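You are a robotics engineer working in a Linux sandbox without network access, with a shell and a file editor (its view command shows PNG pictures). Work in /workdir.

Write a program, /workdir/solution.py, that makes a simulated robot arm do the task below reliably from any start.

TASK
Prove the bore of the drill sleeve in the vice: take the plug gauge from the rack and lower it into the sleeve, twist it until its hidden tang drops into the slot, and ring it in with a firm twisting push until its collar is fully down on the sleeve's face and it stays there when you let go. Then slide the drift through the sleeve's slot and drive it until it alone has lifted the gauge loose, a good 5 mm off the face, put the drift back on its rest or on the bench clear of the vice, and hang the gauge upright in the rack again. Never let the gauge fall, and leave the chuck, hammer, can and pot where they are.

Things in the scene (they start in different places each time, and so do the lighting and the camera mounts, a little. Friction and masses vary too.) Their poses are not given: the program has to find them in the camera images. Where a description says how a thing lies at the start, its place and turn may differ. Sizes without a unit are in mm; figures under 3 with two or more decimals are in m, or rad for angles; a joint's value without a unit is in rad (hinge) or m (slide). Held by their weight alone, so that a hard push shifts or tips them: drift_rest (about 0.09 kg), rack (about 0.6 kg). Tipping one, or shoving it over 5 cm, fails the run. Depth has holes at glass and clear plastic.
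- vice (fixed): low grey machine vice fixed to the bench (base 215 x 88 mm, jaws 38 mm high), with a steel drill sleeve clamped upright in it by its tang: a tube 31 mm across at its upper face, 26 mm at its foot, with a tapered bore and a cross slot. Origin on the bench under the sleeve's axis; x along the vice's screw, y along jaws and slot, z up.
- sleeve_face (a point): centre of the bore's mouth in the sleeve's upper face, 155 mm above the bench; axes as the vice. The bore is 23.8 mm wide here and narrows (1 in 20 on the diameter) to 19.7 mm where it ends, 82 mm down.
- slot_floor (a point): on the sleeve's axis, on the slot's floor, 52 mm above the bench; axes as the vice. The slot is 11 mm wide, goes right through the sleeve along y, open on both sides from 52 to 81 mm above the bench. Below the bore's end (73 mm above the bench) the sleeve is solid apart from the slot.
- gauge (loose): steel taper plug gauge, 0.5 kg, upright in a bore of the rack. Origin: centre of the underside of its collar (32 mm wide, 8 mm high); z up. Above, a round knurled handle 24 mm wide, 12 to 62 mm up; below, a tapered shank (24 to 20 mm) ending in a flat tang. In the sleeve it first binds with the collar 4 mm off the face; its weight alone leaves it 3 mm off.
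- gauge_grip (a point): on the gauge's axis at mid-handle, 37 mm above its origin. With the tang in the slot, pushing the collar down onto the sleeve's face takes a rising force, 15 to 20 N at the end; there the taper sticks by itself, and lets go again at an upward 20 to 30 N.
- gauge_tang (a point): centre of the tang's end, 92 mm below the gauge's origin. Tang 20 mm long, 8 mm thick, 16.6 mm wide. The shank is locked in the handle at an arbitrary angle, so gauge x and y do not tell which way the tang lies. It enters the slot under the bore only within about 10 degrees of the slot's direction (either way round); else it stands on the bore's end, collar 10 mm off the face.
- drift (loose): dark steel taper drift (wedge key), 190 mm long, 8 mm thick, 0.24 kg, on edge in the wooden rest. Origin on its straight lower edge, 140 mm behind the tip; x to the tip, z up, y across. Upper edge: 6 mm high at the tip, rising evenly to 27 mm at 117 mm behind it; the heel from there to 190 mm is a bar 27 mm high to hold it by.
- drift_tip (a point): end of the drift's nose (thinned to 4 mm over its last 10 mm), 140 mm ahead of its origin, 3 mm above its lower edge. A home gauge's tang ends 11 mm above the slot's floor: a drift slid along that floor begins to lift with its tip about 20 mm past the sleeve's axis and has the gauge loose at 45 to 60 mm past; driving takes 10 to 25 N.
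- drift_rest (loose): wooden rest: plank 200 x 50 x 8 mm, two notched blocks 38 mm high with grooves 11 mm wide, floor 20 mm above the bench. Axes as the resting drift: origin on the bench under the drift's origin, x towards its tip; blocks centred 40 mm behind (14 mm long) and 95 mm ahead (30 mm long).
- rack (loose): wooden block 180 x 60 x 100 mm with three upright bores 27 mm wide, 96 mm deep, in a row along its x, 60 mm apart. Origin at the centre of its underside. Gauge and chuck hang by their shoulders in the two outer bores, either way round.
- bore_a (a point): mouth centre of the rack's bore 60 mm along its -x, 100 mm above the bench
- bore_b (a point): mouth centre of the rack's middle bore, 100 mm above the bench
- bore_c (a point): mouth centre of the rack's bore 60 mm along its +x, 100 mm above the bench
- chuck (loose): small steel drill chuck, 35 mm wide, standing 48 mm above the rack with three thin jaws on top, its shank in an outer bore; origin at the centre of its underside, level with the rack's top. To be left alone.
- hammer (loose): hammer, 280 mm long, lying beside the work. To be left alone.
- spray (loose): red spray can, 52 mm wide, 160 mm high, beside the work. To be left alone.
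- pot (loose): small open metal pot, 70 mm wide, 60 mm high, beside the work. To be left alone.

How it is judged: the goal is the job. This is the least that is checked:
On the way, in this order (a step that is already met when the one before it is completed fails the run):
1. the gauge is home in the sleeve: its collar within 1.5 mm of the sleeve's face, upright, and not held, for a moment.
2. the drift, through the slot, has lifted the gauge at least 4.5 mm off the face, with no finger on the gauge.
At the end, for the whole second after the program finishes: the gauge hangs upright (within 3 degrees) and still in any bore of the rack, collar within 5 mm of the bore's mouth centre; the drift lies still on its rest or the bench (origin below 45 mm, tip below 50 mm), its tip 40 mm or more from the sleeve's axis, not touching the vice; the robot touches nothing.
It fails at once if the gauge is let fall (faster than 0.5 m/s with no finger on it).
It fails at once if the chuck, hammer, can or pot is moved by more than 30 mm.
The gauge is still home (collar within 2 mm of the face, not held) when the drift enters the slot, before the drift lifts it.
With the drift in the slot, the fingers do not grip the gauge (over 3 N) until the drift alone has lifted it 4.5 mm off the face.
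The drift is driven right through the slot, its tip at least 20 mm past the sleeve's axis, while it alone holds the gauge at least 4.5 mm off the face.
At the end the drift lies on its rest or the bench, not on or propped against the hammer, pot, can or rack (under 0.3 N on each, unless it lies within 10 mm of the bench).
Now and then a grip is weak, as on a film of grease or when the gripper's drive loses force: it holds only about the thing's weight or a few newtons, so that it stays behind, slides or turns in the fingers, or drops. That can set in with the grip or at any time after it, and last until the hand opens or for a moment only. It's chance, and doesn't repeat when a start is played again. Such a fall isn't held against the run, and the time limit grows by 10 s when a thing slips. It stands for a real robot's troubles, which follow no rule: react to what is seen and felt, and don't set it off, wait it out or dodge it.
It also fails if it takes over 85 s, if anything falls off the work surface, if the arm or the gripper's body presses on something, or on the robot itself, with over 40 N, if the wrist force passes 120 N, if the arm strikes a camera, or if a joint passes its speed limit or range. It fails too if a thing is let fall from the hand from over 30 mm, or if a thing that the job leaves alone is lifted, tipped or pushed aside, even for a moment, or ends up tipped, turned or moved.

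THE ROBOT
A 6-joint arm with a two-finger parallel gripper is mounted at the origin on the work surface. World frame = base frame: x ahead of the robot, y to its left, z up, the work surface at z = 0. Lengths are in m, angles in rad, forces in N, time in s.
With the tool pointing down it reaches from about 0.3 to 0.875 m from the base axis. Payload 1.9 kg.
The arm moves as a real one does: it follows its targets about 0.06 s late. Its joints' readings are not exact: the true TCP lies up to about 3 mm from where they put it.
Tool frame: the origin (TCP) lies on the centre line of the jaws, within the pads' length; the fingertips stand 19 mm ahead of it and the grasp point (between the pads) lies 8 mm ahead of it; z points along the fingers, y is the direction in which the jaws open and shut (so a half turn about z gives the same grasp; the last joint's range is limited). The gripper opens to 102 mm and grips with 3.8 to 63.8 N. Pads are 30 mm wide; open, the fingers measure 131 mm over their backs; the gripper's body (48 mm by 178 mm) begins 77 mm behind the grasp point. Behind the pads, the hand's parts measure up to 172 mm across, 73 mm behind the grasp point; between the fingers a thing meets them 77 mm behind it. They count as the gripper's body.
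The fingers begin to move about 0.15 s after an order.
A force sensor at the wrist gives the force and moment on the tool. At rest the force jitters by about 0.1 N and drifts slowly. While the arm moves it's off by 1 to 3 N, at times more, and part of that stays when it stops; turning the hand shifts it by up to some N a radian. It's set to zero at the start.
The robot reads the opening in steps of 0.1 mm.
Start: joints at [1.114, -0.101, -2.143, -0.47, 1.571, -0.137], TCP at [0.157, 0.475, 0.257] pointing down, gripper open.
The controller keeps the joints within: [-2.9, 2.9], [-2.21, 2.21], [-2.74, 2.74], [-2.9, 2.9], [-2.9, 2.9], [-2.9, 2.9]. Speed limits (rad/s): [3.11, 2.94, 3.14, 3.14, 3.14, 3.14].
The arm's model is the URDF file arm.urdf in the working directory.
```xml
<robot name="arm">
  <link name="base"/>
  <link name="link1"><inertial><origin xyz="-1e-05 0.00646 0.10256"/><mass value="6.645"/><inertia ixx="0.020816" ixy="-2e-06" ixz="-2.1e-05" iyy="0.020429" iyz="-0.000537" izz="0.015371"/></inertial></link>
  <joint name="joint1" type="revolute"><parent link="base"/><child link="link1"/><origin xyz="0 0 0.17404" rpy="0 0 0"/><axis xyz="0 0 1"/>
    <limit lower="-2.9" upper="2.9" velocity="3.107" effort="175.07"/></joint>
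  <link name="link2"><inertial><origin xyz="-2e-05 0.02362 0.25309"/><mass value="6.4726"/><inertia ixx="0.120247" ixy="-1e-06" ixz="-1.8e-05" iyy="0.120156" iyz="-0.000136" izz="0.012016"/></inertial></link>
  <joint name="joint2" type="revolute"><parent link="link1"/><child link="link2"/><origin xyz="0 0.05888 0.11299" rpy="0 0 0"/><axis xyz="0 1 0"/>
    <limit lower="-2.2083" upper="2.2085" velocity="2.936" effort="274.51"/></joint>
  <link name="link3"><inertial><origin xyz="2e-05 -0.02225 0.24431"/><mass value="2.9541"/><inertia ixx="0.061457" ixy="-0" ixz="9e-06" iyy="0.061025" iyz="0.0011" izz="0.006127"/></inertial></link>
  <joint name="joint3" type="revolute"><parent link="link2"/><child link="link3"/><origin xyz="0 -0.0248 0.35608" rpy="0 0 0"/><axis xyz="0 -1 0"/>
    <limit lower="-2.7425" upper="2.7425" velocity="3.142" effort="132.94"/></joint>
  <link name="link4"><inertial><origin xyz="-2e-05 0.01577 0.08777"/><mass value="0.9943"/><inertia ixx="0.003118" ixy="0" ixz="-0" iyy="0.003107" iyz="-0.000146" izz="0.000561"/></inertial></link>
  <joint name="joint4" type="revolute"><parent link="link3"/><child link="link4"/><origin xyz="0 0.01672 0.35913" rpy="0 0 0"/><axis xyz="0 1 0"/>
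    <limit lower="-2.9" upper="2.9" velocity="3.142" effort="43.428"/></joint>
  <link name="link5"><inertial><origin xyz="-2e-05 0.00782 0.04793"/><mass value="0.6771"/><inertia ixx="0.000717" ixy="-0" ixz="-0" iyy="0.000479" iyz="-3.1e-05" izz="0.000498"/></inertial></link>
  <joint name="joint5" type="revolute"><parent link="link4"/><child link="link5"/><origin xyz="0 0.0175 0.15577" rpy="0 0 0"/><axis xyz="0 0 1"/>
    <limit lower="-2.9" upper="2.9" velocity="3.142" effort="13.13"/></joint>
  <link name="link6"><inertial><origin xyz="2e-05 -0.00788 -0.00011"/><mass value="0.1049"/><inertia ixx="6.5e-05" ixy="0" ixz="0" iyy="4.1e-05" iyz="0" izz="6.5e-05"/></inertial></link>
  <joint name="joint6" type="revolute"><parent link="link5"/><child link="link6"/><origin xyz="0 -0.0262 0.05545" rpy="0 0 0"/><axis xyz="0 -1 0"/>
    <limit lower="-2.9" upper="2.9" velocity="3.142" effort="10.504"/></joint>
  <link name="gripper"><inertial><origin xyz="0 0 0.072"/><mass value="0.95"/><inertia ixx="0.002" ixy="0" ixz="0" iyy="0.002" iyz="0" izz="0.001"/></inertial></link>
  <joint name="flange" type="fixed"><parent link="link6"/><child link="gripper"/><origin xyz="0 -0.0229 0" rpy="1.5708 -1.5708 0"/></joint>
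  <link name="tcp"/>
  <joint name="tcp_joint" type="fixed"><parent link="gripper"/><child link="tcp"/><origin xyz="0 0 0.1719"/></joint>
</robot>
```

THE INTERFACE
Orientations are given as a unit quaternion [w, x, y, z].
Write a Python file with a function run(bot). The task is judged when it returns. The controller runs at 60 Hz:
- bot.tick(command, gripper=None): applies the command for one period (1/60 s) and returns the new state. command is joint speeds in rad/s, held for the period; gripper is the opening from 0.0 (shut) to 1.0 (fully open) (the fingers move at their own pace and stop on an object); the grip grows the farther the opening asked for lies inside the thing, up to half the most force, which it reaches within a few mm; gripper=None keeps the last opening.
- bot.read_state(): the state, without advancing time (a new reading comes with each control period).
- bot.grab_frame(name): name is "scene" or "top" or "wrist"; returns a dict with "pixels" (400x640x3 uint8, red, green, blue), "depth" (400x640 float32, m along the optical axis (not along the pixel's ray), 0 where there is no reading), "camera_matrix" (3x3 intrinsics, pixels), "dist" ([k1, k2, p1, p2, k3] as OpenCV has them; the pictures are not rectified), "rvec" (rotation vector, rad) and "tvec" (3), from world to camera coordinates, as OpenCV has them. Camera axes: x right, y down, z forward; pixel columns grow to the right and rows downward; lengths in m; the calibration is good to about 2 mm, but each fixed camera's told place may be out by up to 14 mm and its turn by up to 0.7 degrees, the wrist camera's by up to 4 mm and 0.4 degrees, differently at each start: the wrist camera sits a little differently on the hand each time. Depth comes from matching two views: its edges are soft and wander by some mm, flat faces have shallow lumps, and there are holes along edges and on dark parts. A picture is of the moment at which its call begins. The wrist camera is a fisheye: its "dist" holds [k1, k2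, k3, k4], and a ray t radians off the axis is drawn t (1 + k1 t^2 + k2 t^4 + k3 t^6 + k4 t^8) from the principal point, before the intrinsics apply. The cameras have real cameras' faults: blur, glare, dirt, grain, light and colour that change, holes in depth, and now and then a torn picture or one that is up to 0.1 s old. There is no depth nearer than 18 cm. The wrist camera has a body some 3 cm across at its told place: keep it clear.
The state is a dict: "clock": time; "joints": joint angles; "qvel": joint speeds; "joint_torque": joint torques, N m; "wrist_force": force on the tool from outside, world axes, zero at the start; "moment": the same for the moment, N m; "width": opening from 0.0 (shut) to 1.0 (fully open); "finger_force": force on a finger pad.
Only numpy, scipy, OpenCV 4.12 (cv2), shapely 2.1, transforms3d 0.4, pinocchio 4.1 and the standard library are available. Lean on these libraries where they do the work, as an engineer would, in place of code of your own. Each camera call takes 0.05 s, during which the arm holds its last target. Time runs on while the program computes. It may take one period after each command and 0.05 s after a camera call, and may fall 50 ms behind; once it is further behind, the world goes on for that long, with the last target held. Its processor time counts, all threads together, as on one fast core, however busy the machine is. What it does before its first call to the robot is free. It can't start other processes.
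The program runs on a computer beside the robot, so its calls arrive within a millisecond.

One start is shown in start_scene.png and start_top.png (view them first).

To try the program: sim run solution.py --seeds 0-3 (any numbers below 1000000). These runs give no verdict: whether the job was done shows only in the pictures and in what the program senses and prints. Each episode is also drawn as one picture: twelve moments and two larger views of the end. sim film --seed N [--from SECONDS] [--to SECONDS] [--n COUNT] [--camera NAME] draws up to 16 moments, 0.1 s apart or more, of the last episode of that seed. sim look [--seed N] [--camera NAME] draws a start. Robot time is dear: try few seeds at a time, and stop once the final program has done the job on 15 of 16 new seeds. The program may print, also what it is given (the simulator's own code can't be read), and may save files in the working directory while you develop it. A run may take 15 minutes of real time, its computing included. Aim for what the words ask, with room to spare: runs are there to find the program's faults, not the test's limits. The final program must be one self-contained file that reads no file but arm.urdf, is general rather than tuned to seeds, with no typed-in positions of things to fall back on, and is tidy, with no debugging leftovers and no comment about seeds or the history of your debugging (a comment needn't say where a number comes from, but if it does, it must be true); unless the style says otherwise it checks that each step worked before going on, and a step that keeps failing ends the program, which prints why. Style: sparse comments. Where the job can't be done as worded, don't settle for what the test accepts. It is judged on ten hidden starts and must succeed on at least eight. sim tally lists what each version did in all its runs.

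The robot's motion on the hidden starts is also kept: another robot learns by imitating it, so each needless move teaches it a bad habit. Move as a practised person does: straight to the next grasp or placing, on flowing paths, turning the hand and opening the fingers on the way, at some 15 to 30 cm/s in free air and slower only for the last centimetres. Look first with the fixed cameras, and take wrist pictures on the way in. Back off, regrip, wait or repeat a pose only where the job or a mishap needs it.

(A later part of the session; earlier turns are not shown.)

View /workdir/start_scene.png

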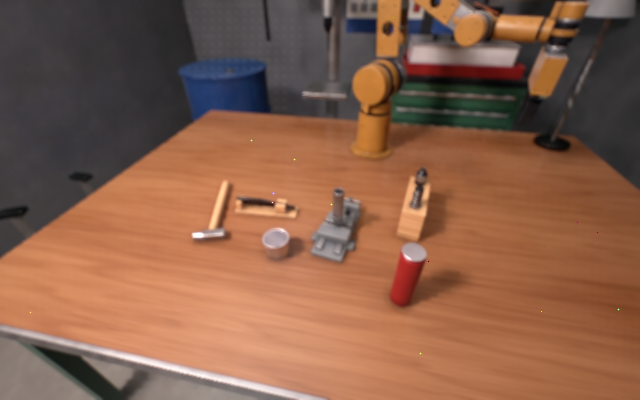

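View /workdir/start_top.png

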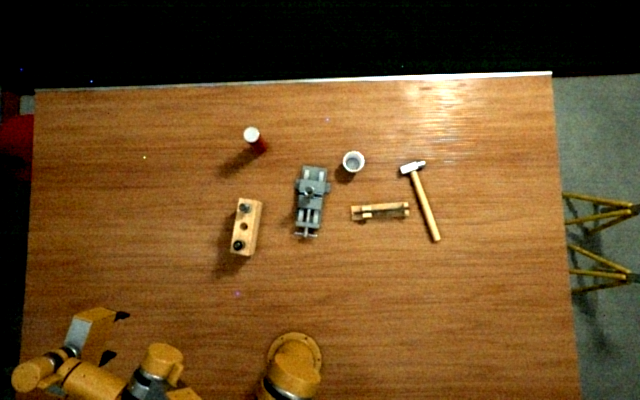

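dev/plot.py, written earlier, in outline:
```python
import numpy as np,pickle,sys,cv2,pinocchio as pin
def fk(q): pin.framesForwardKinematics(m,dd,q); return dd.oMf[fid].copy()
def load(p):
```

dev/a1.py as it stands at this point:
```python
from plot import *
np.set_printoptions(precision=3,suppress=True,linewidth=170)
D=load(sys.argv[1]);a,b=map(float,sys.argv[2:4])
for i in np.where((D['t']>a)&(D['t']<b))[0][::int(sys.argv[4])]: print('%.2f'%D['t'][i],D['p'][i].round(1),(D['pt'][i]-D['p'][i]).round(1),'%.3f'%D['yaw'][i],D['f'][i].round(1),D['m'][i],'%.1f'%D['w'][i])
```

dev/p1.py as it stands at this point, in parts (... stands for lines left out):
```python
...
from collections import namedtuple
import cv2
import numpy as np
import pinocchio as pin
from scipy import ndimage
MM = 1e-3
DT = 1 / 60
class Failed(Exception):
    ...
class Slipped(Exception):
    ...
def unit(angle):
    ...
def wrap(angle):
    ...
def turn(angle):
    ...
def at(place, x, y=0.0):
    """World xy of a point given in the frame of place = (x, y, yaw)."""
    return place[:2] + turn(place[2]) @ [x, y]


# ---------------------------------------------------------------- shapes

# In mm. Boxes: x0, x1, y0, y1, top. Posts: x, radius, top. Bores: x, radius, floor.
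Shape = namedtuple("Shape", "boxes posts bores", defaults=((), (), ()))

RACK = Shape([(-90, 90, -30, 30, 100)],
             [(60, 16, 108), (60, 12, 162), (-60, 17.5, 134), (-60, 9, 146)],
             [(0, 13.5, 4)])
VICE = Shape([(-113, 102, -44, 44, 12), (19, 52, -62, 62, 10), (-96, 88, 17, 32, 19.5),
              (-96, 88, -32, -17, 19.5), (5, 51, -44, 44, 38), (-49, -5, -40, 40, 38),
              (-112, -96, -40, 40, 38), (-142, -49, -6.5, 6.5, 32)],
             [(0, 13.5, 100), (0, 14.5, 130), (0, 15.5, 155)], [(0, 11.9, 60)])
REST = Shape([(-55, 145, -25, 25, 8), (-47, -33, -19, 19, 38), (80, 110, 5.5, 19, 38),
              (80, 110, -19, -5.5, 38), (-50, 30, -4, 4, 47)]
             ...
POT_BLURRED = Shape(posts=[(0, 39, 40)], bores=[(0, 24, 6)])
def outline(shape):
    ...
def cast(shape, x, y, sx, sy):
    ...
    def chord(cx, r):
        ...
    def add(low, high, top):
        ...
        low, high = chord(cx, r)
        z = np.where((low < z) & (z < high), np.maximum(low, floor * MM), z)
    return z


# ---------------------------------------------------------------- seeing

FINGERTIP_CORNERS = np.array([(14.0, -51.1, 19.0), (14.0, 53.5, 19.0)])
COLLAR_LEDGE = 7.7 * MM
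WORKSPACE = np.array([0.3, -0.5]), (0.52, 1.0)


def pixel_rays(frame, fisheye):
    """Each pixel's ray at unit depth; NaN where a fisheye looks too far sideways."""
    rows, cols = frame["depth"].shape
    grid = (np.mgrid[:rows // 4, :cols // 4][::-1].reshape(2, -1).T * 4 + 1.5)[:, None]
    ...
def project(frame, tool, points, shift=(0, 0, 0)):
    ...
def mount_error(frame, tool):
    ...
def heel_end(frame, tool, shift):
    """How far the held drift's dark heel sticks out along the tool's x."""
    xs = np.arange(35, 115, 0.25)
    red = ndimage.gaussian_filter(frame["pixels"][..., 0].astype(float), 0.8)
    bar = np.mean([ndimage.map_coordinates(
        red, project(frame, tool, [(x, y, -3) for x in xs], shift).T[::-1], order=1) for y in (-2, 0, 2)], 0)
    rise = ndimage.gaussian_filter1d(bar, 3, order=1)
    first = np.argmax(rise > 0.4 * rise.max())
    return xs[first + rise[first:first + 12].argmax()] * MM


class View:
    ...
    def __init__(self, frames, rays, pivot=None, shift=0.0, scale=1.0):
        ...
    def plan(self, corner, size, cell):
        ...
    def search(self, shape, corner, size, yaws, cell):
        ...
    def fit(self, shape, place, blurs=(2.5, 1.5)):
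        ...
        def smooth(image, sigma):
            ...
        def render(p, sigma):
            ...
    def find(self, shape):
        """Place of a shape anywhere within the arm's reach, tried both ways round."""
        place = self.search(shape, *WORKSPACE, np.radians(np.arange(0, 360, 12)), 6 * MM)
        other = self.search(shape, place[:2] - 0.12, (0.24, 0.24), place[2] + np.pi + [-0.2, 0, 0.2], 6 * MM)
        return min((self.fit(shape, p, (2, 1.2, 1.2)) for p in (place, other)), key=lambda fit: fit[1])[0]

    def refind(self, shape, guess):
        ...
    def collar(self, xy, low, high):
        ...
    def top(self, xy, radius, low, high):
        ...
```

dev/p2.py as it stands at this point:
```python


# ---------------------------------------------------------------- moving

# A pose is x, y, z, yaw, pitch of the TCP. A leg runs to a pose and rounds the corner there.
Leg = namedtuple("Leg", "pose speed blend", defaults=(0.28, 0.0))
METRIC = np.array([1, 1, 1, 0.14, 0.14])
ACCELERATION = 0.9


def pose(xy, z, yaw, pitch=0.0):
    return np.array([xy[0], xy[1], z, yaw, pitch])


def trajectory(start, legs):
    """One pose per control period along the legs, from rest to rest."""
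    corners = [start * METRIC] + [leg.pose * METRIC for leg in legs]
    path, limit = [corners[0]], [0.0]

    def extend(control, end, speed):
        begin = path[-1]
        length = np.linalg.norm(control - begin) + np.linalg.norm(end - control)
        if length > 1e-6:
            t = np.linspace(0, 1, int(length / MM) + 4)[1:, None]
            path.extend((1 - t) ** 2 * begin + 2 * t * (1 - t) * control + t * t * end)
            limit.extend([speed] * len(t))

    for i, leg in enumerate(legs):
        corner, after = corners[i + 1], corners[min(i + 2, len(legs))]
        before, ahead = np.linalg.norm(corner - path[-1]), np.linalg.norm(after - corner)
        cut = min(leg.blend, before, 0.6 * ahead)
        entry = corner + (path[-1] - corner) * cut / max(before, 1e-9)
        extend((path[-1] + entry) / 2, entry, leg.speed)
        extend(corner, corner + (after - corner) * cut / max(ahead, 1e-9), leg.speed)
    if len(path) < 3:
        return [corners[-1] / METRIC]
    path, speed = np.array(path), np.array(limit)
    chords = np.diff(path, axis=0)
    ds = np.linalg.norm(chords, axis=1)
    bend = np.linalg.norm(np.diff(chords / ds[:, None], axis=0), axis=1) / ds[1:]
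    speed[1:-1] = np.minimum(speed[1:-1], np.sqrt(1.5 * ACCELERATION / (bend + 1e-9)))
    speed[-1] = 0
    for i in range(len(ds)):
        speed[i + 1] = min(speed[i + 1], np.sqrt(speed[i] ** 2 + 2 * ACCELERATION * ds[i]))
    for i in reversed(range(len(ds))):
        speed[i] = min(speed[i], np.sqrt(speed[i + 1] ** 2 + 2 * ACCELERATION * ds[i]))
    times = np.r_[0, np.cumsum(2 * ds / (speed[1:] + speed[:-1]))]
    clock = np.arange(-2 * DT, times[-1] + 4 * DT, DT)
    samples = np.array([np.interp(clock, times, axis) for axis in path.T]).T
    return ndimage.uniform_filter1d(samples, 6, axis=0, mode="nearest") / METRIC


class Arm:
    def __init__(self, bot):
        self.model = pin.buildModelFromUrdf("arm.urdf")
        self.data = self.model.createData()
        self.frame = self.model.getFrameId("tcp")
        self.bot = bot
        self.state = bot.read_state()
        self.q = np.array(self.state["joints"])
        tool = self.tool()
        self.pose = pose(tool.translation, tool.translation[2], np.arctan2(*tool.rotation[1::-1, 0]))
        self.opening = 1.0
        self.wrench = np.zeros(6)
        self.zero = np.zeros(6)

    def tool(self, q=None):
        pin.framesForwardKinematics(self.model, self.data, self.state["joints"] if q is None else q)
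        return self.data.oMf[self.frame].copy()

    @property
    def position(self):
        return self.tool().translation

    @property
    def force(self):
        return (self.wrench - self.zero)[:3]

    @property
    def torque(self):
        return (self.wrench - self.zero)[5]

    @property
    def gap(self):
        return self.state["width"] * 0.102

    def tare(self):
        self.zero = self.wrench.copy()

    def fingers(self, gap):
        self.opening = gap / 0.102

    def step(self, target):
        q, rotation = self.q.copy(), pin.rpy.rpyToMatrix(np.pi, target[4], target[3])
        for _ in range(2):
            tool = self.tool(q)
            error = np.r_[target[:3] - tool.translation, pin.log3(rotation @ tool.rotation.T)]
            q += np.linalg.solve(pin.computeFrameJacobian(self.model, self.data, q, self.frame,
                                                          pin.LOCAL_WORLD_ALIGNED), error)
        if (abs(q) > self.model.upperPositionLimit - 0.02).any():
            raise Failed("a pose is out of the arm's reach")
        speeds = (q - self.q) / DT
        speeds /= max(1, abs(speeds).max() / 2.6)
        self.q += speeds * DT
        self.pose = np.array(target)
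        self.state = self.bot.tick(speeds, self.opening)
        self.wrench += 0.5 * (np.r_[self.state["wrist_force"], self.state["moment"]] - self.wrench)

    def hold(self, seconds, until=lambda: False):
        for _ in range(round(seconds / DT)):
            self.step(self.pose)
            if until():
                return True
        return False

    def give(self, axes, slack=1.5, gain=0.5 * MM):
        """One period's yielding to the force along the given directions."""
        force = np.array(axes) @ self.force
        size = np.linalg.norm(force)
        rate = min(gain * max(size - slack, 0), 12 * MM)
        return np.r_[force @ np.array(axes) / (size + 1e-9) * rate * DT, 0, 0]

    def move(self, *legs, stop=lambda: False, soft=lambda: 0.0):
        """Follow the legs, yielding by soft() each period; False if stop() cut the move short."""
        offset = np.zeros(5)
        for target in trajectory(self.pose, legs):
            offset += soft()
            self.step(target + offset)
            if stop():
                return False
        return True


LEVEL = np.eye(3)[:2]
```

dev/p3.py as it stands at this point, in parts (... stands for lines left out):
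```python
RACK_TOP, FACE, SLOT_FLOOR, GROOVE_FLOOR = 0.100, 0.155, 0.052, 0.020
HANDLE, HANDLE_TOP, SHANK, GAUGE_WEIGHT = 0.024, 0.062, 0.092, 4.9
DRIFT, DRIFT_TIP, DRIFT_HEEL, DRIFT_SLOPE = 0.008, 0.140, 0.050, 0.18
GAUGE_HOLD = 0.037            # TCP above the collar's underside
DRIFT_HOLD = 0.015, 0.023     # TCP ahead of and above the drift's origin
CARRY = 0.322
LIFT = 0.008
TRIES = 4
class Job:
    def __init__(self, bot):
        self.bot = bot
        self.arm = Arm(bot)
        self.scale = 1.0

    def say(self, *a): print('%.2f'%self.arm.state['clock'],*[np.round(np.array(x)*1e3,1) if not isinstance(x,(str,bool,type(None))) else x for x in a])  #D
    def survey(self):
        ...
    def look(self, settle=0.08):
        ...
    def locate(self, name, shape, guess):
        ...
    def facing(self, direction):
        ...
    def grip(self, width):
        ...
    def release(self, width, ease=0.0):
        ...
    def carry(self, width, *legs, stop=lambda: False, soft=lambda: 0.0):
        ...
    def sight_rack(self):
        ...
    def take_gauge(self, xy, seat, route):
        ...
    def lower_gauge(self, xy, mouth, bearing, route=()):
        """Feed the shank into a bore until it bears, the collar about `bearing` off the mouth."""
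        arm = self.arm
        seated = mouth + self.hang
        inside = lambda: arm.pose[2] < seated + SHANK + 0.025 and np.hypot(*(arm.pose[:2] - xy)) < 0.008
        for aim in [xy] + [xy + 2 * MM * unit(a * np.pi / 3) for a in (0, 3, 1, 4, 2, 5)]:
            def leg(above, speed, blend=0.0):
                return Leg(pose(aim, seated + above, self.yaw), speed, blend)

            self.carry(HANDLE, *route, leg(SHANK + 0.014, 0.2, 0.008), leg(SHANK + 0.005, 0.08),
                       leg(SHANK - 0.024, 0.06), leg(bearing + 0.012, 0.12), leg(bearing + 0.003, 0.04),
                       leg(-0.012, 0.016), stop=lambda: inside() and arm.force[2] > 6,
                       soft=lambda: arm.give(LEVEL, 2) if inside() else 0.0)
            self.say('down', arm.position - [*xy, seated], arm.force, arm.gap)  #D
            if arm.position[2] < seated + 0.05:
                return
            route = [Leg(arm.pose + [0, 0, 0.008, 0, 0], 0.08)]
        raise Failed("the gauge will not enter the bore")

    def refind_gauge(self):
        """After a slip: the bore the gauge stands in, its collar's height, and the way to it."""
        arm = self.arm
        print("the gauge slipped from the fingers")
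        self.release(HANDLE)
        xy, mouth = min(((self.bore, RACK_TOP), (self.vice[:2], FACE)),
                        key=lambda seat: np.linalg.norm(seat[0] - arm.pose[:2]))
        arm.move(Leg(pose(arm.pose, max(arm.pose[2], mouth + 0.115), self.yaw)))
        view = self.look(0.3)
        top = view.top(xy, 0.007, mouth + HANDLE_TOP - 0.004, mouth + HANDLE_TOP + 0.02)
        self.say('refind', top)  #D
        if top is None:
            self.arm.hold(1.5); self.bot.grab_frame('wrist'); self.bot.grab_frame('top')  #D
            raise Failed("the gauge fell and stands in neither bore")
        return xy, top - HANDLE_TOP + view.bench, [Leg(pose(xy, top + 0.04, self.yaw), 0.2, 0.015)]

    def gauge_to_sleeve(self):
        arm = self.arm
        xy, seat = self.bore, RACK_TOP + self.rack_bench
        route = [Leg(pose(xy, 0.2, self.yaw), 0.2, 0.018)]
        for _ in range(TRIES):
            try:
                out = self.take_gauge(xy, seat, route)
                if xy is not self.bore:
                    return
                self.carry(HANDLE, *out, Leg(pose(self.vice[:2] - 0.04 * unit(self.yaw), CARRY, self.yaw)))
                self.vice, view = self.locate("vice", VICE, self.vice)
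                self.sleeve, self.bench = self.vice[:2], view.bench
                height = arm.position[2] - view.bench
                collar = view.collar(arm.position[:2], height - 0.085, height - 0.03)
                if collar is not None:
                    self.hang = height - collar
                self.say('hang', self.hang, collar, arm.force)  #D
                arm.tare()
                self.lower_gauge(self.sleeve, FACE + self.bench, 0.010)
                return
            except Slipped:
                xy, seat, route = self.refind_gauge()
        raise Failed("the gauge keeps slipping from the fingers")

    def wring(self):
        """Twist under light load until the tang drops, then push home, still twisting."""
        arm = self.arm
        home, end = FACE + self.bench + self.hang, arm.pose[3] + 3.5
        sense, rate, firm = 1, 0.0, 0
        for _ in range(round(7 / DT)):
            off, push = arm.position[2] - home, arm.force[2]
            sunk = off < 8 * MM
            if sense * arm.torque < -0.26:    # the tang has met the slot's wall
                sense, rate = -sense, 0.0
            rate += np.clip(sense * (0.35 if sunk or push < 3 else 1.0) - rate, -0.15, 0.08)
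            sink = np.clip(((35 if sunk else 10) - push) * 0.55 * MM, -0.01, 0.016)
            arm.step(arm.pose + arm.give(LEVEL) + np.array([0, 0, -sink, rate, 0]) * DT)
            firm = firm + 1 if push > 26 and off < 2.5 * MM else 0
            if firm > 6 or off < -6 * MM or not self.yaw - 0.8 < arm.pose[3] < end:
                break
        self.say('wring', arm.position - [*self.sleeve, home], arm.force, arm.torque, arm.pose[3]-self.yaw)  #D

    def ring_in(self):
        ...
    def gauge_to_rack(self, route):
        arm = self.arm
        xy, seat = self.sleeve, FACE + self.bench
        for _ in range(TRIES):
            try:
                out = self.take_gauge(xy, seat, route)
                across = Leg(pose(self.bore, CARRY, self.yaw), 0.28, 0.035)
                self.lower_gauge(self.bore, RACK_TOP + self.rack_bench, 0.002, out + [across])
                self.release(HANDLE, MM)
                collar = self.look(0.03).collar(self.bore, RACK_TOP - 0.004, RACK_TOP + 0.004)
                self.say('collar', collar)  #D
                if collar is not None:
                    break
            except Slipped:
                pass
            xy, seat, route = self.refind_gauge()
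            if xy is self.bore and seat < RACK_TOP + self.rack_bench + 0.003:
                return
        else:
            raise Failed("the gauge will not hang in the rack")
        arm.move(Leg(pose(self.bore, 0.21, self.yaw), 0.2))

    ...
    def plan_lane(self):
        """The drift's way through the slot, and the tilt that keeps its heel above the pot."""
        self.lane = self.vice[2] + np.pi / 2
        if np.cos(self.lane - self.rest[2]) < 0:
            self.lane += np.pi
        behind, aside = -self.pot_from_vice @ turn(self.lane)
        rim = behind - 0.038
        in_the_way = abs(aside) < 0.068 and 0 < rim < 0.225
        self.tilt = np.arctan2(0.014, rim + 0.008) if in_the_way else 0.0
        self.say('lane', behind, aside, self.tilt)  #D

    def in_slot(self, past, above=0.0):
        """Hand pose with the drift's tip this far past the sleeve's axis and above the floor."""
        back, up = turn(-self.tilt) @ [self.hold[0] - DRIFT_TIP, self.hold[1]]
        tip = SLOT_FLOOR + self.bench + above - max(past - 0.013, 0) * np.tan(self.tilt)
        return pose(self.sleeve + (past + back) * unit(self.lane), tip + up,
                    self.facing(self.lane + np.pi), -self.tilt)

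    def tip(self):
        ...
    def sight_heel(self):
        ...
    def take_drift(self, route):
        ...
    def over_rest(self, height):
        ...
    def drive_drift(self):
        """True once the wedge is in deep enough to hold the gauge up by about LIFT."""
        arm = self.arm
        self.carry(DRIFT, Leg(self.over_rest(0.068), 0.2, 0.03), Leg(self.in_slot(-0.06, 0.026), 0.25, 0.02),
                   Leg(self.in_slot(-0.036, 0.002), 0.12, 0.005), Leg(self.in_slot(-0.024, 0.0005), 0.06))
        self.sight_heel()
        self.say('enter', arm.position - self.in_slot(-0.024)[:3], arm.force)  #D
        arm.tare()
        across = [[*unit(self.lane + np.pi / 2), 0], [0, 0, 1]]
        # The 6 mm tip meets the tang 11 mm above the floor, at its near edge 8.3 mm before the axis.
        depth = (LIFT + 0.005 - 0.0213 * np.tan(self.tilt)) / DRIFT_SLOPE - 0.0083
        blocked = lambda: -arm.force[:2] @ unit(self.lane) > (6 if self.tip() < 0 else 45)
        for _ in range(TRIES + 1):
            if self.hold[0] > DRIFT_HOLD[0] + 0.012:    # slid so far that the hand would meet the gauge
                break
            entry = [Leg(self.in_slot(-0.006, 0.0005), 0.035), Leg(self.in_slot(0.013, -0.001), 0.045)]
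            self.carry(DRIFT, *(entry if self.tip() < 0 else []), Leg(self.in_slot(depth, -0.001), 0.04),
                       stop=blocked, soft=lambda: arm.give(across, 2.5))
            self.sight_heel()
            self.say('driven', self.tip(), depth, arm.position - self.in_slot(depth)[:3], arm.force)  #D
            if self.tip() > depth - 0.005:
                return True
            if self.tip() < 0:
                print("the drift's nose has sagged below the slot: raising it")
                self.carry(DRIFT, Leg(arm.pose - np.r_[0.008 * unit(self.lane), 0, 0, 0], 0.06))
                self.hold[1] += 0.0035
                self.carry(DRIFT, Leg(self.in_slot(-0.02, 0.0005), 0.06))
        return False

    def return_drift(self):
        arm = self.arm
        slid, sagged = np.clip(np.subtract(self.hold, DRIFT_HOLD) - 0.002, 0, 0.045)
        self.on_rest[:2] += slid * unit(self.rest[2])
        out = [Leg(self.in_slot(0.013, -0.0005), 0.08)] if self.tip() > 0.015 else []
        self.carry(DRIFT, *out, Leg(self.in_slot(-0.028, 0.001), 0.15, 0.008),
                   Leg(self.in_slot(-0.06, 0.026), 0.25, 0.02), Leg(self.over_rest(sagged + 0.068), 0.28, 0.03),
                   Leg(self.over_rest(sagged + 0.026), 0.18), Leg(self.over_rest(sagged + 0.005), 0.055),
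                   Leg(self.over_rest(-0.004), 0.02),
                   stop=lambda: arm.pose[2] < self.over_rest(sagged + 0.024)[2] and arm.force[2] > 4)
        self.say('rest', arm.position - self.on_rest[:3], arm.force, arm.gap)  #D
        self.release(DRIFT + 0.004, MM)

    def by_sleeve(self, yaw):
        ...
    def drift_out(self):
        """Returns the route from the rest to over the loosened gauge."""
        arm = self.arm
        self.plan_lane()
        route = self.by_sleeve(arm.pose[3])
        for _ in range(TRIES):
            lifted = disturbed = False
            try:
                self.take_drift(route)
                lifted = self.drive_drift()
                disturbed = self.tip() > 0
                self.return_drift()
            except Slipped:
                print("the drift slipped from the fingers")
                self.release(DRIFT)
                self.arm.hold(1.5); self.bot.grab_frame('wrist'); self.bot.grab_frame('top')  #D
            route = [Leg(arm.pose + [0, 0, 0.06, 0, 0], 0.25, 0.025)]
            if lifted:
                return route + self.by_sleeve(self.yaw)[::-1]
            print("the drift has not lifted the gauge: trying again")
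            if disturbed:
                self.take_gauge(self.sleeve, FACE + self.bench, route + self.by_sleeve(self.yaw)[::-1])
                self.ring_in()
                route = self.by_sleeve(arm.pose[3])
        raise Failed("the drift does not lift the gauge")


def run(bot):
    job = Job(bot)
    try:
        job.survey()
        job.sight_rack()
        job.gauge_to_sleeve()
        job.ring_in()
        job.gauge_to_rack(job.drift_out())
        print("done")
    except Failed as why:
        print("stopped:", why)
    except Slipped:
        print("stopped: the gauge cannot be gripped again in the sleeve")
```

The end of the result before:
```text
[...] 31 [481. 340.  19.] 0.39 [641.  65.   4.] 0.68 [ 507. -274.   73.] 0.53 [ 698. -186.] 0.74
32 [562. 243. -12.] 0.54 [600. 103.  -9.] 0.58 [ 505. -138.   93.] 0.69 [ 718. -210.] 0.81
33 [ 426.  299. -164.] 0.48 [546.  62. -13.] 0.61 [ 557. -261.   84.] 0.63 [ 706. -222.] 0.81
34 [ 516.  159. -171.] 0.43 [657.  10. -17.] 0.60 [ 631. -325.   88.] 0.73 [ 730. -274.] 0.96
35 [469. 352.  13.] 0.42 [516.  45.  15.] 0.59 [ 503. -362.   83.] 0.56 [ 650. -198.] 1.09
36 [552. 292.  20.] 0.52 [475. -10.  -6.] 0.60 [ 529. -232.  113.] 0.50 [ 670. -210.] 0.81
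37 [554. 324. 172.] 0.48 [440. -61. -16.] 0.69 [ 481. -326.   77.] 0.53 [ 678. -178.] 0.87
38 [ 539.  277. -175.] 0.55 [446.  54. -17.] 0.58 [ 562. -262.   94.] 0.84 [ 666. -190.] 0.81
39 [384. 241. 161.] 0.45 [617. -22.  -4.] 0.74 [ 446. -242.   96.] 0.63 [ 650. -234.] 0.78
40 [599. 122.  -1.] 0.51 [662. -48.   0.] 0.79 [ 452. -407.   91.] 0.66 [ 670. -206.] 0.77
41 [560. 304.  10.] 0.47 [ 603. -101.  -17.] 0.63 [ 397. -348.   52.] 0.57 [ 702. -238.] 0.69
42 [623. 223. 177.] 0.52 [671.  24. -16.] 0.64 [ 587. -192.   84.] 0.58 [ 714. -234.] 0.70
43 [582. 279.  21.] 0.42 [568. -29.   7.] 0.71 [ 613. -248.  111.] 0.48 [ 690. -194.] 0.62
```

```bash
cd /workdir; cat > dev/inj.py <<'E'

_calls={}; _fault=[None]
def _hook(name):
    f=getattr(Job,name)
    def g(self,*a,**k):
        n=_calls[name]=_calls.get(name,0)+1
        def arm_():
            if (name,n) in FAULTS:
                d,gap,dur=FAULTS[name,n]; t=self.arm.state['clock']; _fault[0]=(t+d,gap,t+d+dur); print('INJECT',name,n)
        if name=='wring': arm_()
        r=f(self,*a,**k)
        if name!='wring': arm_()
        return r
    setattr(Job,name,g)
for _n in ('take_gauge','take_drift','wring'): _hook(_n)
class _Inj:
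    def __init__(s,b): s.b=b; s.t=0; s.read_state=b.read_state; s.grab_frame=b.grab_frame
    def tick(s,c,g=None):
        f=_fault[0]
        if f and (g>0 or s.t>f[2]): f=_fault[0]=None
        on=f and s.t>=f[0]
        r=s.b.tick(c,f[1]/102 if on else g); s.t=r['clock']
        return r
_run0=run
def run(bot): _run0(_Inj(bot))
E
t(){ (cat dev/p1.py dev/p2.py dev/p3.py; echo "FAULTS=$2"; cat dev/inj.py dev/log.py) > dev/x$1.py; sim run dev/x$1.py --seeds $1 > out$1.txt; grep -v -E "printed|scale|lane|enter" out$1.txt; }
t 13 "{('take_gauge',1):(0,24.6,.75),('wring',1):(0,23.8,99),('take_drift',1):(0,8.8,.5)}"
t 1 "{('take_drift',1):(2.0,7.85,99),('take_gauge',2):(0,24.6,.75),('take_gauge',3):(0,24.6,.75)}"
```

```text
seed 13: ran (38.8 s, 0.12 s of it while the program computed)
  peaks (forces smoothed over 0.04 s; joint_speed as a share of its limit): {'wrist_N': 21.96, 'joint_speed': 0.35}
    2.90 rack [ 561.3  237.6 -220.8] 332.3 0.5
    4.27 grip [ 0.6  0.1 37.8] 23.3 [ 757.2  376.6 3462.2]
    INJECT take_gauge 1
    5.25 LOST [620.4 224.5 277.5]
    the gauge slipped from the fingers
    5.88 refind 161.8
    7.43 grip [ 0.5  0.2 37.6] 23.3 [ 250.9  247.4 3541.7]
    9.25 vice [ 597.4   98.  -175.5] 442.2 0.1
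    9.25 hang 37.3 286.2 [ 160.  -107.8  724.1]
    11.30 down [1.  0.2 9.8] [-3319.7 -1524.1  7128.1] 23.3
    INJECT wring 1
    13.20 wring [ 1.8 -0.1 -6.3] [ -856.3  -905.9 11493.9] -10.8 923.2
    13.50 collar 154.8
    15.43 drift in its rest [ 503.  -140.6 1593.8] 331.1 0.5
    16.87 grip [15.  24.2] [-0.4 -0.9] 7.9 [ 207.4  274.6 2842.3]
    INJECT take_drift 1
    17.57 LOST [ 533.8 -109.   115.5]
    the drift slipped from the fingers
    the drift has not lifted the gauge: trying again
    20.40 drift in its rest [ 502.9 -140.6 1592.2] 427.3 0.5
    21.83 grip [15.  24.1] [-0.4 -0.8] 7.9 [ 160.5 -287.2 4191.4]
    23.13 heel 14.0
    23.70 heel 13.7
    23.70 driven -10.2 63.9 [-11.9 -73.2   1.8] [-1553.2 -6677.3  1081.4]
    the drift's nose has sagged below the slot: raising it
    24.78 heel 13.7
    24.78 driven -10.2 63.9 [-12.5 -73.    1.1] [-2614.4 -7316.8  1872. ]
    the drift's nose has sagged below the slot: raising it
    27.68 heel 14.0
    27.68 driven 63.7 63.9 [-0.2 -0.2 -0.8] [ -808.2 -4331.7 -6824. ]
    30.25 rest [ 1.3 -0.4  6.9] [-1715.7  -981.6  4910.1] 7.9
    32.97 grip [ 0.4 -0.1 37.7] 23.3 [-1249.2  -183.2  3594.4]
    36.48 down [ 0.9  0.3 -0.4] [-1586.8   105.7  6604.3] 23.3
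    36.75 collar 99.8
    done
    LOG data/r1799218728.436.pkl
seed 13 drawn, picture: /workdir/pics/film_64_13.png
1 run
seed 1: ran (37.03 s, 0.17 s of it while the program computed)
  peaks (forces smoothed over 0.04 s; joint_speed as a share of its limit): {'wrist_N': 26.66, 'joint_speed': 0.32}
    3.02 rack [547.4 209.5 -32.2] 379.7 1.5
    4.38 grip [ 0.6  0.1 37.8] 23.3 [ 428.8 -112.8 3469.3]
    6.62 vice [666.6 -36.  309.9] 493.7 0.2
    6.62 hang 37.7 284.6 [ -95.3 -241.7  248.9]
    8.65 down [0.8 0.  9.9] [-5965.2   -74.6  7568.1] 23.3
    10.92 wring [ 0.3 -0.1 -0.1] [-8502.7   570.7 26616.8] -311.0 1269.8
    11.22 collar 154.9
    13.28 drift in its rest [ 503.5 -270.4 1591.8] 386.8 0.6
    14.72 grip [15.  24.1] [-0.5 -0.7] 7.9 [ 215.8  188.9 4875. ]
    INJECT take_drift 1
    16.63 heel 15.0
    18.77 heel 14.8
    18.77 driven 52.5 52.5 [ 0.6  0.3 -0.2] [ 1022.  -3561.4   723.1]
    21.75 rest [ 1.1 -0.7  1.1] [-699.2   75.8 5014.8] 7.9
    24.57 grip [ 0.4 -0.1 37.9] 23.3 [-5879.4   991.7  8272.3]
    INJECT take_gauge 2
    25.55 LOST [666.  -30.8 326.3]
    the gauge slipped from the fingers
    26.18 refind 216.9
    27.67 grip [ 0.4 -0.3 37.6] 23.3 [-3258.1  -746.3  6123.8]
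    INJECT take_gauge 3
    28.65 LOST [666.1 -29.4 326.4]
    the gauge slipped from the fingers
    29.28 refind 216.8
    30.77 grip [ 0.4 -0.4 37.6] 23.3 [-3516.1   151.1  6215.2]
    34.72 down [ 1.1  0.2 -0.3] [-1647.9  -399.6  6566.7] 23.3
    34.98 collar 100.0
    done
    LOG data/r1799218852.352.pkl
seed 1 drawn, picture: /workdir/pics/film_65_1.png
1 run
```

```bash
cd /workdir; cat > dev/t3.py <<'E'
from p1 import *
import pickle,glob
np.set_printoptions(precision=0,suppress=True,linewidth=170)
CAN=Shape(posts=[(0,26,160)]);o=[]
for p in sorted(glob.glob('data/g*.pkl')):
    fr=pickle.load(open(p,'rb'))['top'][:2]
    v=View(fr,pixel_rays(fr[0],False)); vi=v.find(VICE); pot=v.search(POT_BLURRED,*WORKSPACE,[0],4*MM);can=v.search(CAN,*WORKSPACE,[0],4*MM); r=v.find(RACK)
    T=turn(vi[2]+np.pi/2); o.append(np.r_[(can[:2]-vi[:2])@T,(r[:2]-vi[:2])@T,(pot[:2]-vi[:2])@T]*1e3)
o=np.array(o)
for k in (0,2): print(o[np.argsort(o[:,k])][:8,k:k+2].tolist().__repr__()[:0],o[np.argsort(o[:,k])][:10,k:k+2].T)
print(o[abs(o[:,5])<80][:,4:].T)
E
python3 dev/t3.py
```

```text
 [[ -80.   38.   52.   69.   73.   81.   85.   94.   97.   98.]
 [-195. -166. -207. -163. -224. -107. -140. -178. -170. -162.]]
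 [[  85.  100.  114.  132.  146.  158.  171.  176.  178.  179.]
 [-185.  180.    7.   59.  -85.  102.   62.  -83.   31.   99.]]
[[-175. -185. -174. -270. -209. -158. -163. -152. -255.]
 [  -1.  -51.  -46.  -64.  -49.   -7.  -24.  -37.  -39.]]
```

```bash
cd /workdir; cat > dev/a6.py <<'E'
from plot import *
from p1 import *
import glob
R=[]
for p in sorted(glob.glob('data/r*.pkl')):
    S,F=pickle.load(open(p,'rb')); W=[(s,f) for n,s,f in F if n=='wrist']; sh=mount_error(W[0][1],fk(W[0][0]['joints']))
    for s,f in W:
        if abs(s['width']*102-7.9)<.3:
            xs=np.arange(45,115,.25);red=ndimage.gaussian_filter(f['pixels'][...,0].astype(float),.8)
            bar=np.mean([ndimage.map_coordinates(red,project(f,fk(s['joints']),[(x,y,-3) for x in xs],sh).T[::-1],order=1) for y in(-2,0,2)],0)
            r=ndimage.gaussian_filter1d(bar,3,order=1); e=r[(xs>61)&(xs<69)].max(); R.append((e,e/r.max(),r[xs<59].max(),r[xs<59].max()/r.max()))
R=np.array(R);print(len(R));np.set_printoptions(precision=2,suppress=True)
for k in range(4): print(np.sort(R[:,k])[:5],np.sort(R[:,k])[-5:])
E
python3 dev/a6.py
```

```text
59
[3.61 3.8  3.81 3.85 3.91] [ 7.85  8.    8.64  9.66 10.73]
[0.44 1.   1.   1.   1.  ] [1. 1. 1. 1. 1.]
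[0.01 0.02 0.06 0.09 0.1 ] [0.36 0.36 0.36 0.37 0.43]
[0.   0.   0.01 0.01 0.01] [0.06 0.06 0.07 0.08 0.1 ]
```

```bash
cd /workdir; python3 - <<'E'
def rep(s,a,b):
    assert s.count(a)==1,a
    return s.replace(a,b)
s=open('dev/p1.py').read()
s=rep(s,"np.arange(35, 115, 0.25)","np.arange(52, 118, 0.25)")
s=rep(s,"rise > 0.4 * rise.max()","rise > min(1.5, 0.4 * rise.max())")
s=rep(s,"FINGERTIP_CORNERS = np.array([(14.0, -51.1, 19.0), (14.0, 53.5, 19.0)])\nCOLLAR_LEDGE = 7.7 * MM","FINGERTIP_CORNERS = np.array([(14.0, -51.1, 19.0), (14.0, 53.5, 19.0)])    # as they appear, mm\nCOLLAR_LEDGE = 7.7 * MM")
s=rep(s,"WORKSPACE = np.array([0.3, -0.5]), (0.52, 1.0)","WORKSPACE = np.array([0.3, -0.5]), (0.52, 1.0)    # corner and size of the area searched")
s=rep(s,"Place of a shape anywhere within the arm's reach, tried","Place of a shape anywhere in the workspace, tried")
s=rep(s,"# In mm. Boxes:","# In mm; the gauge is at the rack's +x end. Boxes:")
open('dev/p1.py','w').write(s)
s=open('dev/p2.py').read()
s=rep(s,"\n\nLEVEL = np.eye(3)[:2]\n","")
s=rep(s,"ACCELERATION = 0.9\n","ACCELERATION = 0.9\nLEVEL = np.eye(3)[:2]\n")
s=rep(s,"        return True\n","        return True\n") if 0 else s
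open('dev/p2.py','w').write(s)
s=open('dev/p3.py').read()
s=rep(s,"""        for aim in [xy] + [xy + 2 * MM * unit(a * np.pi / 3) for a in (0, 3, 1, 4, 2, 5)]:
""","""        for nudge in np.array([(0, 0), (2.5, 0), (-2.5, 0), (0, 2.5), (0, -2.5), (5.5, 0), (-5.5, 0)]) * MM:
            aim = xy + turn(self.yaw) @ nudge

""")
s=rep(s,"np.hypot(*(arm.pose[:2] - xy)) < 0.008","np.hypot(*(arm.pose[:2] - xy)) < 0.01")
s=rep(s,"np.arctan2(0.014, rim + 0.008)","np.arctan2(0.015, rim + 0.008)")
s=rep(s,"""        tip = SLOT_FLOOR + self.bench + above - max(past - 0.013, 0) * np.tan(self.tilt)
""","""        beyond_floor = past - np.clip(past, -0.013, 0.013)
        tip = SLOT_FLOOR + self.bench + above - beyond_floor * np.tan(self.tilt)
""")
s=rep(s,"Leg(self.in_slot(-0.06, 0.026), 0.25, 0.02),\n                   Leg(self.in_slot(-0.036","Leg(self.in_slot(-0.06, 0.026), 0.25, 0.02),\n                   Leg(self.in_slot(-0.036")
s=rep(s,"        self.scale = 1.0\n","        self.scale = 1.0\n        self.drift_dropped = False\n")
s=rep(s,"""                self.release(DRIFT)
""","""                self.release(DRIFT)
                self.drift_dropped = lifted
""")
s=rep(s,'''        print("done")''','''        print("the gauge is hung, but the drift lies where it fell" if job.drift_dropped else "done")''')
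s=rep(s,"if xy is not self.bore:","if not self.is_rack(xy):")
s=rep(s,"if xy is self.bore and","if self.is_rack(xy) and")
s=rep(s,"    def refind_gauge(self):","    def is_rack(self, xy):\n        return np.allclose(xy, self.bore)\n\n    def refind_gauge(self):")
s=rep(s,"""                self.arm.hold(1.5); self.bot.grab_frame('wrist'); self.bot.grab_frame('top')  #D
            route""","            route")
open('dev/p3.py','w').write(s)
E
t(){ (cat dev/p1.py dev/p2.py dev/p3.py; echo "FAULTS=$2"; echo "$3"; cat dev/inj.py dev/log.py) > dev/x$1.py; sim run dev/x$1.py --seeds $1 > out$1.txt; grep -v -E "printed|scale|enter|rack|drawn" out$1.txt; }
t 28 "{('wring',1):(0,24.3,99),('take_drift',1):(2.3,7.97,99)}" "
_lg=Job.lower_gauge
def _l(s,xy,m,b,route=()): _lg(s,xy+(.004*unit(s.yaw) if b>.005 else 0),m,b,route)
Job.lower_gauge=_l"
t 26 "{('take_gauge',1):(3.5,24.8,.8),('take_drift',1):(2.9,8.15,.35)}"
```

```text
seed 28: ran (10.46 s, 0.26 s of it while the program computed)
  peaks (forces smoothed over 0.04 s; joint_speed as a share of its limit): {'wrist_N': 23.19, 'joint_speed': 0.31}
    4.51 grip [ 0.6  0.1 37.7] 23.3 [-185.3 -416.  4898.2]
    6.83 vice [ 467.9   86.2 -333.7] 444.1 1.0
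    6.83 hang 37.5 286.0 [ 481.3 -435.3  278.7]
    7.97 down [ 0.7  0.5 71.4] [-3297.3   538.3 10395.3] 23.3
    7.99 down [ 1.4  0.5 71.2] [-5239.4   -42.6 16426.5] 23.4
    8.01 down [ 2.   0.5 71.1] [-7015.8  -546.2 20865.7] 23.4
    8.03 down [ 2.   0.5 70.2] [-4519.3  -132.7 11239.4] 23.3
    9.12 down [-1.3 -1.1 71.8] [-2440.6   955.6 12129.4] 23.3
    9.14 down [-0.6 -1.1 71.7] [-4490.8   734.5 18373.8] 23.4
    9.16 down [ 0.  -1.1 71.6] [-5297.6   117.6 21982.2] 23.4
    LOG data/r1799219027.316.pkl
1 run
seed 26: ran (45.7 s, 0.17 s of it while the program computed)
  peaks (forces smoothed over 0.04 s; joint_speed as a share of its limit): {'wrist_N': 23.45, 'joint_speed': 0.41}
    3.73 grip [ 0.7  0.3 38.1] 23.3 [ 268.8  204.6 4298.6]
    INJECT take_gauge 1
    6.10 vice [490.   39.8 136.7] 498.0 0.9
    6.10 hang 37.9 283.7 [-357.  -122.4  -52.2]
    7.82 down [ 1.2  0.1 16.6] [-888.7  102.5 6354.8] 24.8
    14.82 wring [ 0.6  0.  13.9] [ -595.7  -338.7 10820.2] 95.2 -109.2
    15.12 collar 154.9
    15.12 lane 258.2 157.3 0.0
    16.65 drift in its rest [ 494.3 -200.3 1496.4] 465.5 1.1
    18.07 grip [15.  24.2] [-0.4 -0.8] 7.9 [  76.6 -214.6 4302.1]
    INJECT take_drift 1
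    19.27 heel 14.0
    21.65 heel 29.5
    21.65 driven 47.3 63.9 [  3.1 -16.4   0. ] [  384.8 -4574.7  3518.9]
    23.58 rest [ 1.5 -1.1 11.5] [-763.3  914.7 4177.9] 7.8
    the drift has not lifted the gauge: trying again
    26.22 grip [ 0.5  0.1 37.9] 23.3 [ 652.   509.3 4756.4]
    27.05 wring [ 1.5 -0.9 -6.3] [-2041.1 -1039.5 14628.9] -18.4 281.7
    27.35 collar 154.9
    29.05 drift in its rest [ 493.8 -200.9 1492.5] 555.7 1.1
    30.48 grip [15.  24.2] [-0.4 -0.9] 7.9 [-118.7 -360.4 4556. ]
    31.68 heel 17.2
    34.17 heel 16.0
    34.17 driven 65.0 63.9 [0.5 1.2 0. ] [  840.7 -4751.9  3762.9]
    36.63 rest [ 1.  -0.5  1.2] [-1106.    295.1  5088.8] 7.9
    39.32 grip [ 0.5  0.  37.8] 23.3 [2030.5  234.8 2515.8]
    43.38 down [ 1.1  0.6 -0.1] [-1541.  -1021.6  7530.7] 23.3
    43.65 collar 99.9
    done
    LOG data/r1799219247.960.pkl
1 run
```

```bash
cd /workdir; python3 dev/a1.py data/r1799219247.960.pkl 26.1 27.2 3; python3 - <<'E'
def rep(s,a,b):
    assert s.count(a)==1,a
    return s.replace(a,b)
s=open('dev/p3.py').read()
s=rep(s,"""            route = [Leg(arm.pose + [0, 0, 0.008, 0, 0], 0.08)]
""","""            print("the gauge has caught on the bore's edge: trying beside it")
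            self.carry(HANDLE, Leg(pose(aim, seated + SHANK + 0.008, self.yaw), 0.12))
            route = ()
""")
s=rep(s,"sense, rate, firm = 1, 0.0, 0","sense, rate, firm, in_slot = 1, 0.0, 0, False")
s=rep(s,"""            sunk = off < 8 * MM
""","")
s=rep(s,"""                sense, rate = -sense, 0.0
""","""                sense, rate, in_slot = -sense, 0.0, True
            sunk = in_slot or off < 8 * MM
""")
s=rep(s,"push > 26 and off < 2.5 * MM","push > 26 and (in_slot or off < 2.5 * MM)")
open('dev/p3.py','w').write(s)
E
t(){ (cat dev/p1.py dev/p2.py dev/p3.py; echo "FAULTS=$2"; echo "$3"; cat dev/inj.py dev/log.py) > dev/x$1.py; sim run dev/x$1.py --seeds $1 > out$1.txt; grep -v -E "printed|scale|enter|rack|drawn" out$1.txt; }
t 28 "{('wring',1):(0,24.3,99),('take_drift',1):(2.3,7.97,99)}" "
_lg=Job.lower_gauge
def _l(s,xy,m,b,route=()): _lg(s,xy+(.004*unit(s.yaw) if b>.005 else 0),m,b,route)
Job.lower_gauge=_l"
```

```text
26.12 [490.4  39.9 193.7] [-0.5 -0.1 -0.8] -1.216 [-0.2 -0.1  0. ] [ 0.003  0.006 -0.   ] 37.5
26.17 [490.4  39.9 193.7] [-0.5 -0.1 -0.8] -1.216 [-0.2 -0.1  0. ] [-0.011  0.014  0.011] 25.4
26.22 [490.5  39.9 193.8] [-0.5 -0.1 -0.9] -1.216 [ 0.6  0.5 -0.5] [ 0.12  -0.165 -0.   ] 23.3
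26.27 [490.5  39.9 193.8] [-0.6 -0.  -1.7] -1.216 [-0.1  0.6 -1.6] [0.113 0.052 0.002] 23.3
26.32 [490.7  39.9 193.7] [-0.7 -0.  -2.4] -1.208 [-5.2 -0.2  4.2] [ 0.054  1.107 -0.076] 23.3
26.37 [491.   39.8 193.5] [-1.1  0.1 -2.9] -1.193 [-8.5 -1.3  8.6] [-0.218  1.794 -0.011] 23.3
26.42 [491.   39.5 193. ] [-1.4  0.3 -2.9] -1.176 [-7.6 -1.7  9.5] [-0.382  1.657 -0.018] 23.3
26.47 [491.1  39.4 192.6] [-1.6  0.4 -3.1] -1.159 [-6.7 -1.9  9.9] [-0.429  1.438 -0.005] 23.3
26.52 [491.2  39.3 192.3] [-1.8  0.5 -3.3] -1.141 [-5.8 -1.8 10.2] [-0.388  1.27  -0.019] 23.3
26.57 [491.1  39.3 191.9] [-1.9  0.5 -3.5] -1.124 [-5.  -1.8  9.5] [-0.384  1.157 -0.02 ] 23.3
26.62 [491.2  39.2 191.6] [-2.   0.5 -3.7] -1.106 [-4.3 -1.8  9.4] [-0.42   1.066 -0.027] 23.3
26.67 [491.2  39.2 191.1] [-2.1  0.5 -3.8] -1.089 [-4.2 -1.6  9.4] [-0.399  0.974 -0.008] 23.3
26.72 [491.2  39.1 190.7] [-2.2  0.5 -4. ] -1.071 [-4.3 -1.8  9.6] [-0.406  0.897 -0.02 ] 23.3
26.77 [491.3  39.1 190.3] [-2.3  0.5 -4. ] -1.054 [-4.  -1.5  9.5] [-0.394  0.798 -0.02 ] 23.3
26.82 [491.3  39.1 189.8] [-2.4  0.5 -4.1] -1.036 [-3.6 -1.6  9.8] [-0.373  0.707 -0.014] 23.3
26.87 [491.3  39.  189.3] [-2.5  0.5 -4.2] -1.019 [-2.7 -1.8 10. ] [-0.347  0.63  -0.014] 23.3
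26.92 [491.3  39.  188.8] [-2.5  0.5 -4.2] -1.001 [-2.1 -1.4  9.7] [-0.326  0.575 -0.012] 23.3
26.97 [491.4  39.  188.4] [-2.6  0.6 -4.4] -0.984 [-2.7 -1.2  9.6] [-0.319  0.531 -0.015] 23.3
27.02 [491.4  39.  187.8] [-2.7  0.6 -4.4] -0.966 [-2.2 -0.8  9.3] [-0.318  0.484 -0.015] 23.3
27.07 [491.4  39.  187.3] [-2.7  0.5 -4.3] -0.949 [-2.2 -1.   9.5] [-0.294  0.429 -0.003] 23.3
27.12 [491.4  39.  186.9] [-2.7  0.6 -3.6] -0.938 [-1.1 -1.1  9.5] [-0.242  0.244 -0.001] 23.3
27.17 [491.4  39.  186.8] [-2.7  0.5 -2.9] -0.936 [-0.7 -0.8  9. ] [-0.228  0.225 -0.016] 23.3
seed 28: ran (38.23 s, 0.23 s of it while the program computed)
  peaks (forces smoothed over 0.04 s; joint_speed as a share of its limit): {'wrist_N': 32.77, 'joint_speed': 0.46}
    4.42 grip [ 0.6  0.1 37.7] 23.3 [-630.  -240.4 4980.7]
    6.74 vice [ 467.8   86.2 -334.1] 448.9 0.9
    6.74 hang 37.5 286.2 [-10.   10.2 175.4]
    7.89 down [ 0.8  0.5 71.5] [-3515.    344.3 11193.2] 23.3
    the gauge has caught on the bore's edge: trying beside it
    8.86 down [ 1.9 -2.4 91.6] [-2641.4   320.3 12184.5] 23.3
    the gauge has caught on the bore's edge: trying beside it
    10.93 down [-0.9  2.9 10.2] [-8144.3  3527.7  8224.5] 23.3
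    INJECT wring 1
    14.09 wring [ 2.4  3.  -3. ] [-9145.2  6144.7 29031.8] -100.2 2233.2
    14.39 collar 164.3
    the gauge is not home: ringing it in again
    17.01 grip [ 0.   0.  37.1] 23.3 [-187.2  -83.6 3702. ]
    18.98 wring [ 1.  -0.2 -0.8] [-15383.7  -1410.1  26790.8] -174.9 1173.8
    19.27 collar 155.0
    19.27 lane 183.9 293.4 0.0
    21.36 drift in its rest [ 507.1 -268.2 2017.9] 377.1 1.1
    22.82 grip [15.  24.2] [-0.7 -0.4] 7.9 [-229.7 -264.5 6186.4]
    INJECT take_drift 1
    24.69 heel 13.2
    25.26 heel 13.5
    25.26 driven -10.2 63.9 [-23.2 -70.4   1.5] [-3245.  -6868.8  1350.1]
    the drift's nose has sagged below the slot: raising it
    28.14 heel 58.8
    28.14 driven 18.8 63.9 [-14.3 -42.8  -0.4] [-618.9 -518.7 2326.8]
    30.94 rest [ 0.4 -0.2 -3.6] [-682.7 -372.7 1757.3] 7.9
    the drift has not lifted the gauge: trying again
    33.84 grip [ 0.6 -0.  38. ] 23.3 [-5266.3  -695.6  8163.7]
    34.16 wring [ 0.7 -0.3 -0.1] [-16185.1  -1544.6  27460.7] -210.3 100.8
    34.46 collar 155.0
    36.42 drift in its rest [ 493.7 -273.8 2011.5] 2794.8 1.1
    36.56 drift in its rest [ 506.9 -268.  2013.4] 1415.8 1.1
    36.69 drift in its rest [ 506.7 -268.1 2011.4] 1444.5 1.1
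    36.83 drift in its rest [ 506.8 -268.3 2011.9] 1463.7 1.1
    stopped: the wrist camera cannot make out the drift in its rest
    LOG data/r1799219419.838.pkl
1 run
```

```bash
cd /workdir; sim film --seed 28 --from 27.5 --to 32 --n 12 --camera scene
```

```bash
cd /workdir; cp $(ls -t pics/part_* | head -1) a.png; ls -t pics | head -3
```

View /workdir/a.png

```text
picture: /workdir/pics/part_1_28.png
```

```text
part_1_28.png
film_68_28.png
film_67_26.png
```

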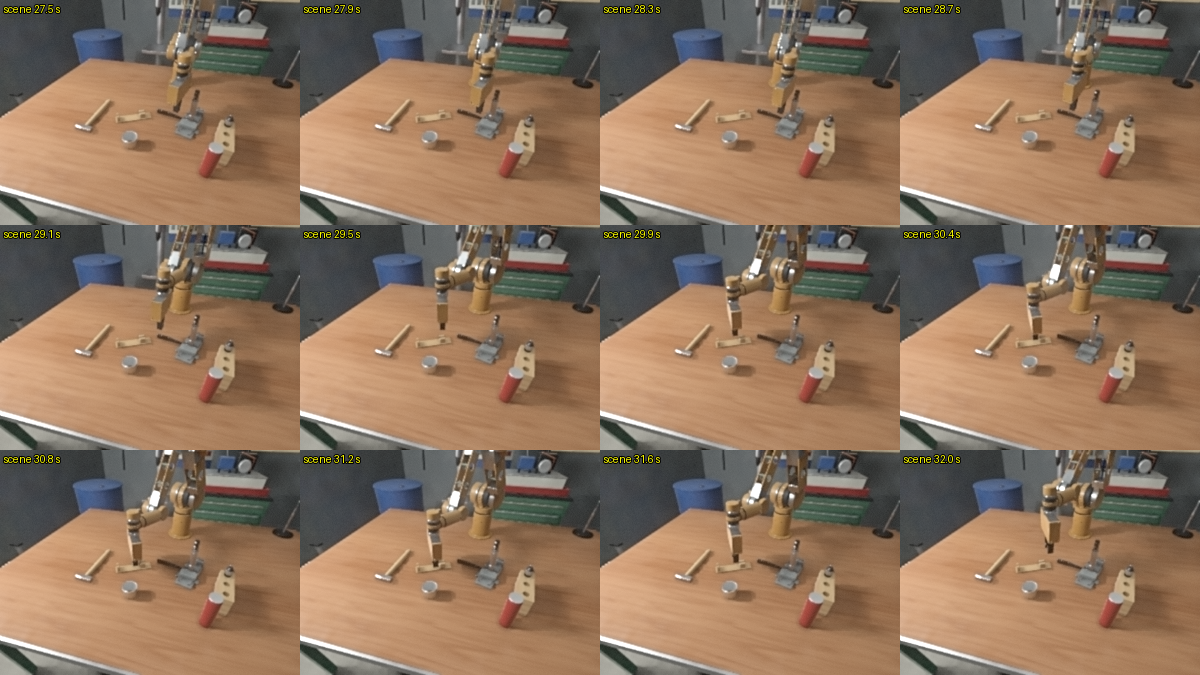

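```bash
cd /workdir; cat > dev/a7.py <<'E'
from plot import *
from p1 import *
S,F=pickle.load(open(sys.argv[1],'rb')); W=[(s,f) for n,s,f in F if n=='wrist']; sh=mount_error(W[0][1],fk(W[0][0]['joints'])); rays=pixel_rays(W[0][1],True)
for s,f in W:
  if abs(s['clock']-float(sys.argv[2]))<.15:
    v=View([f],rays,fk(s['joints']).translation,sh); P=v.points[np.isfinite(v.height)]; L=(P[:,:2]-[.4678,.0862])@turn(-.334+np.pi/2)*1e3
    for x in range(-190,-20,10):
        m=(abs(L[:,0]-x)<3)&(abs(L[:,1])<8)&(P[:,2]<.12); print(x,np.percentile(P[m,2],85).round(4) if m.any() else None,end='; ')
E
python3 dev/a7.py data/r1799219419.838.pkl 34.42
```

```text
-190 0.0282; -180 0.0288; -170 0.031; -160 0.032; -150 0.0333; -140 0.0343; -130 0.0349; -120 0.0346; -110 0.034; -100 0.0331; -90 0.0324; -80 0.0319; -70 0.0312; -60 0.0311; -50 0.0303; -40 0.0318; -30 0.0354;
```

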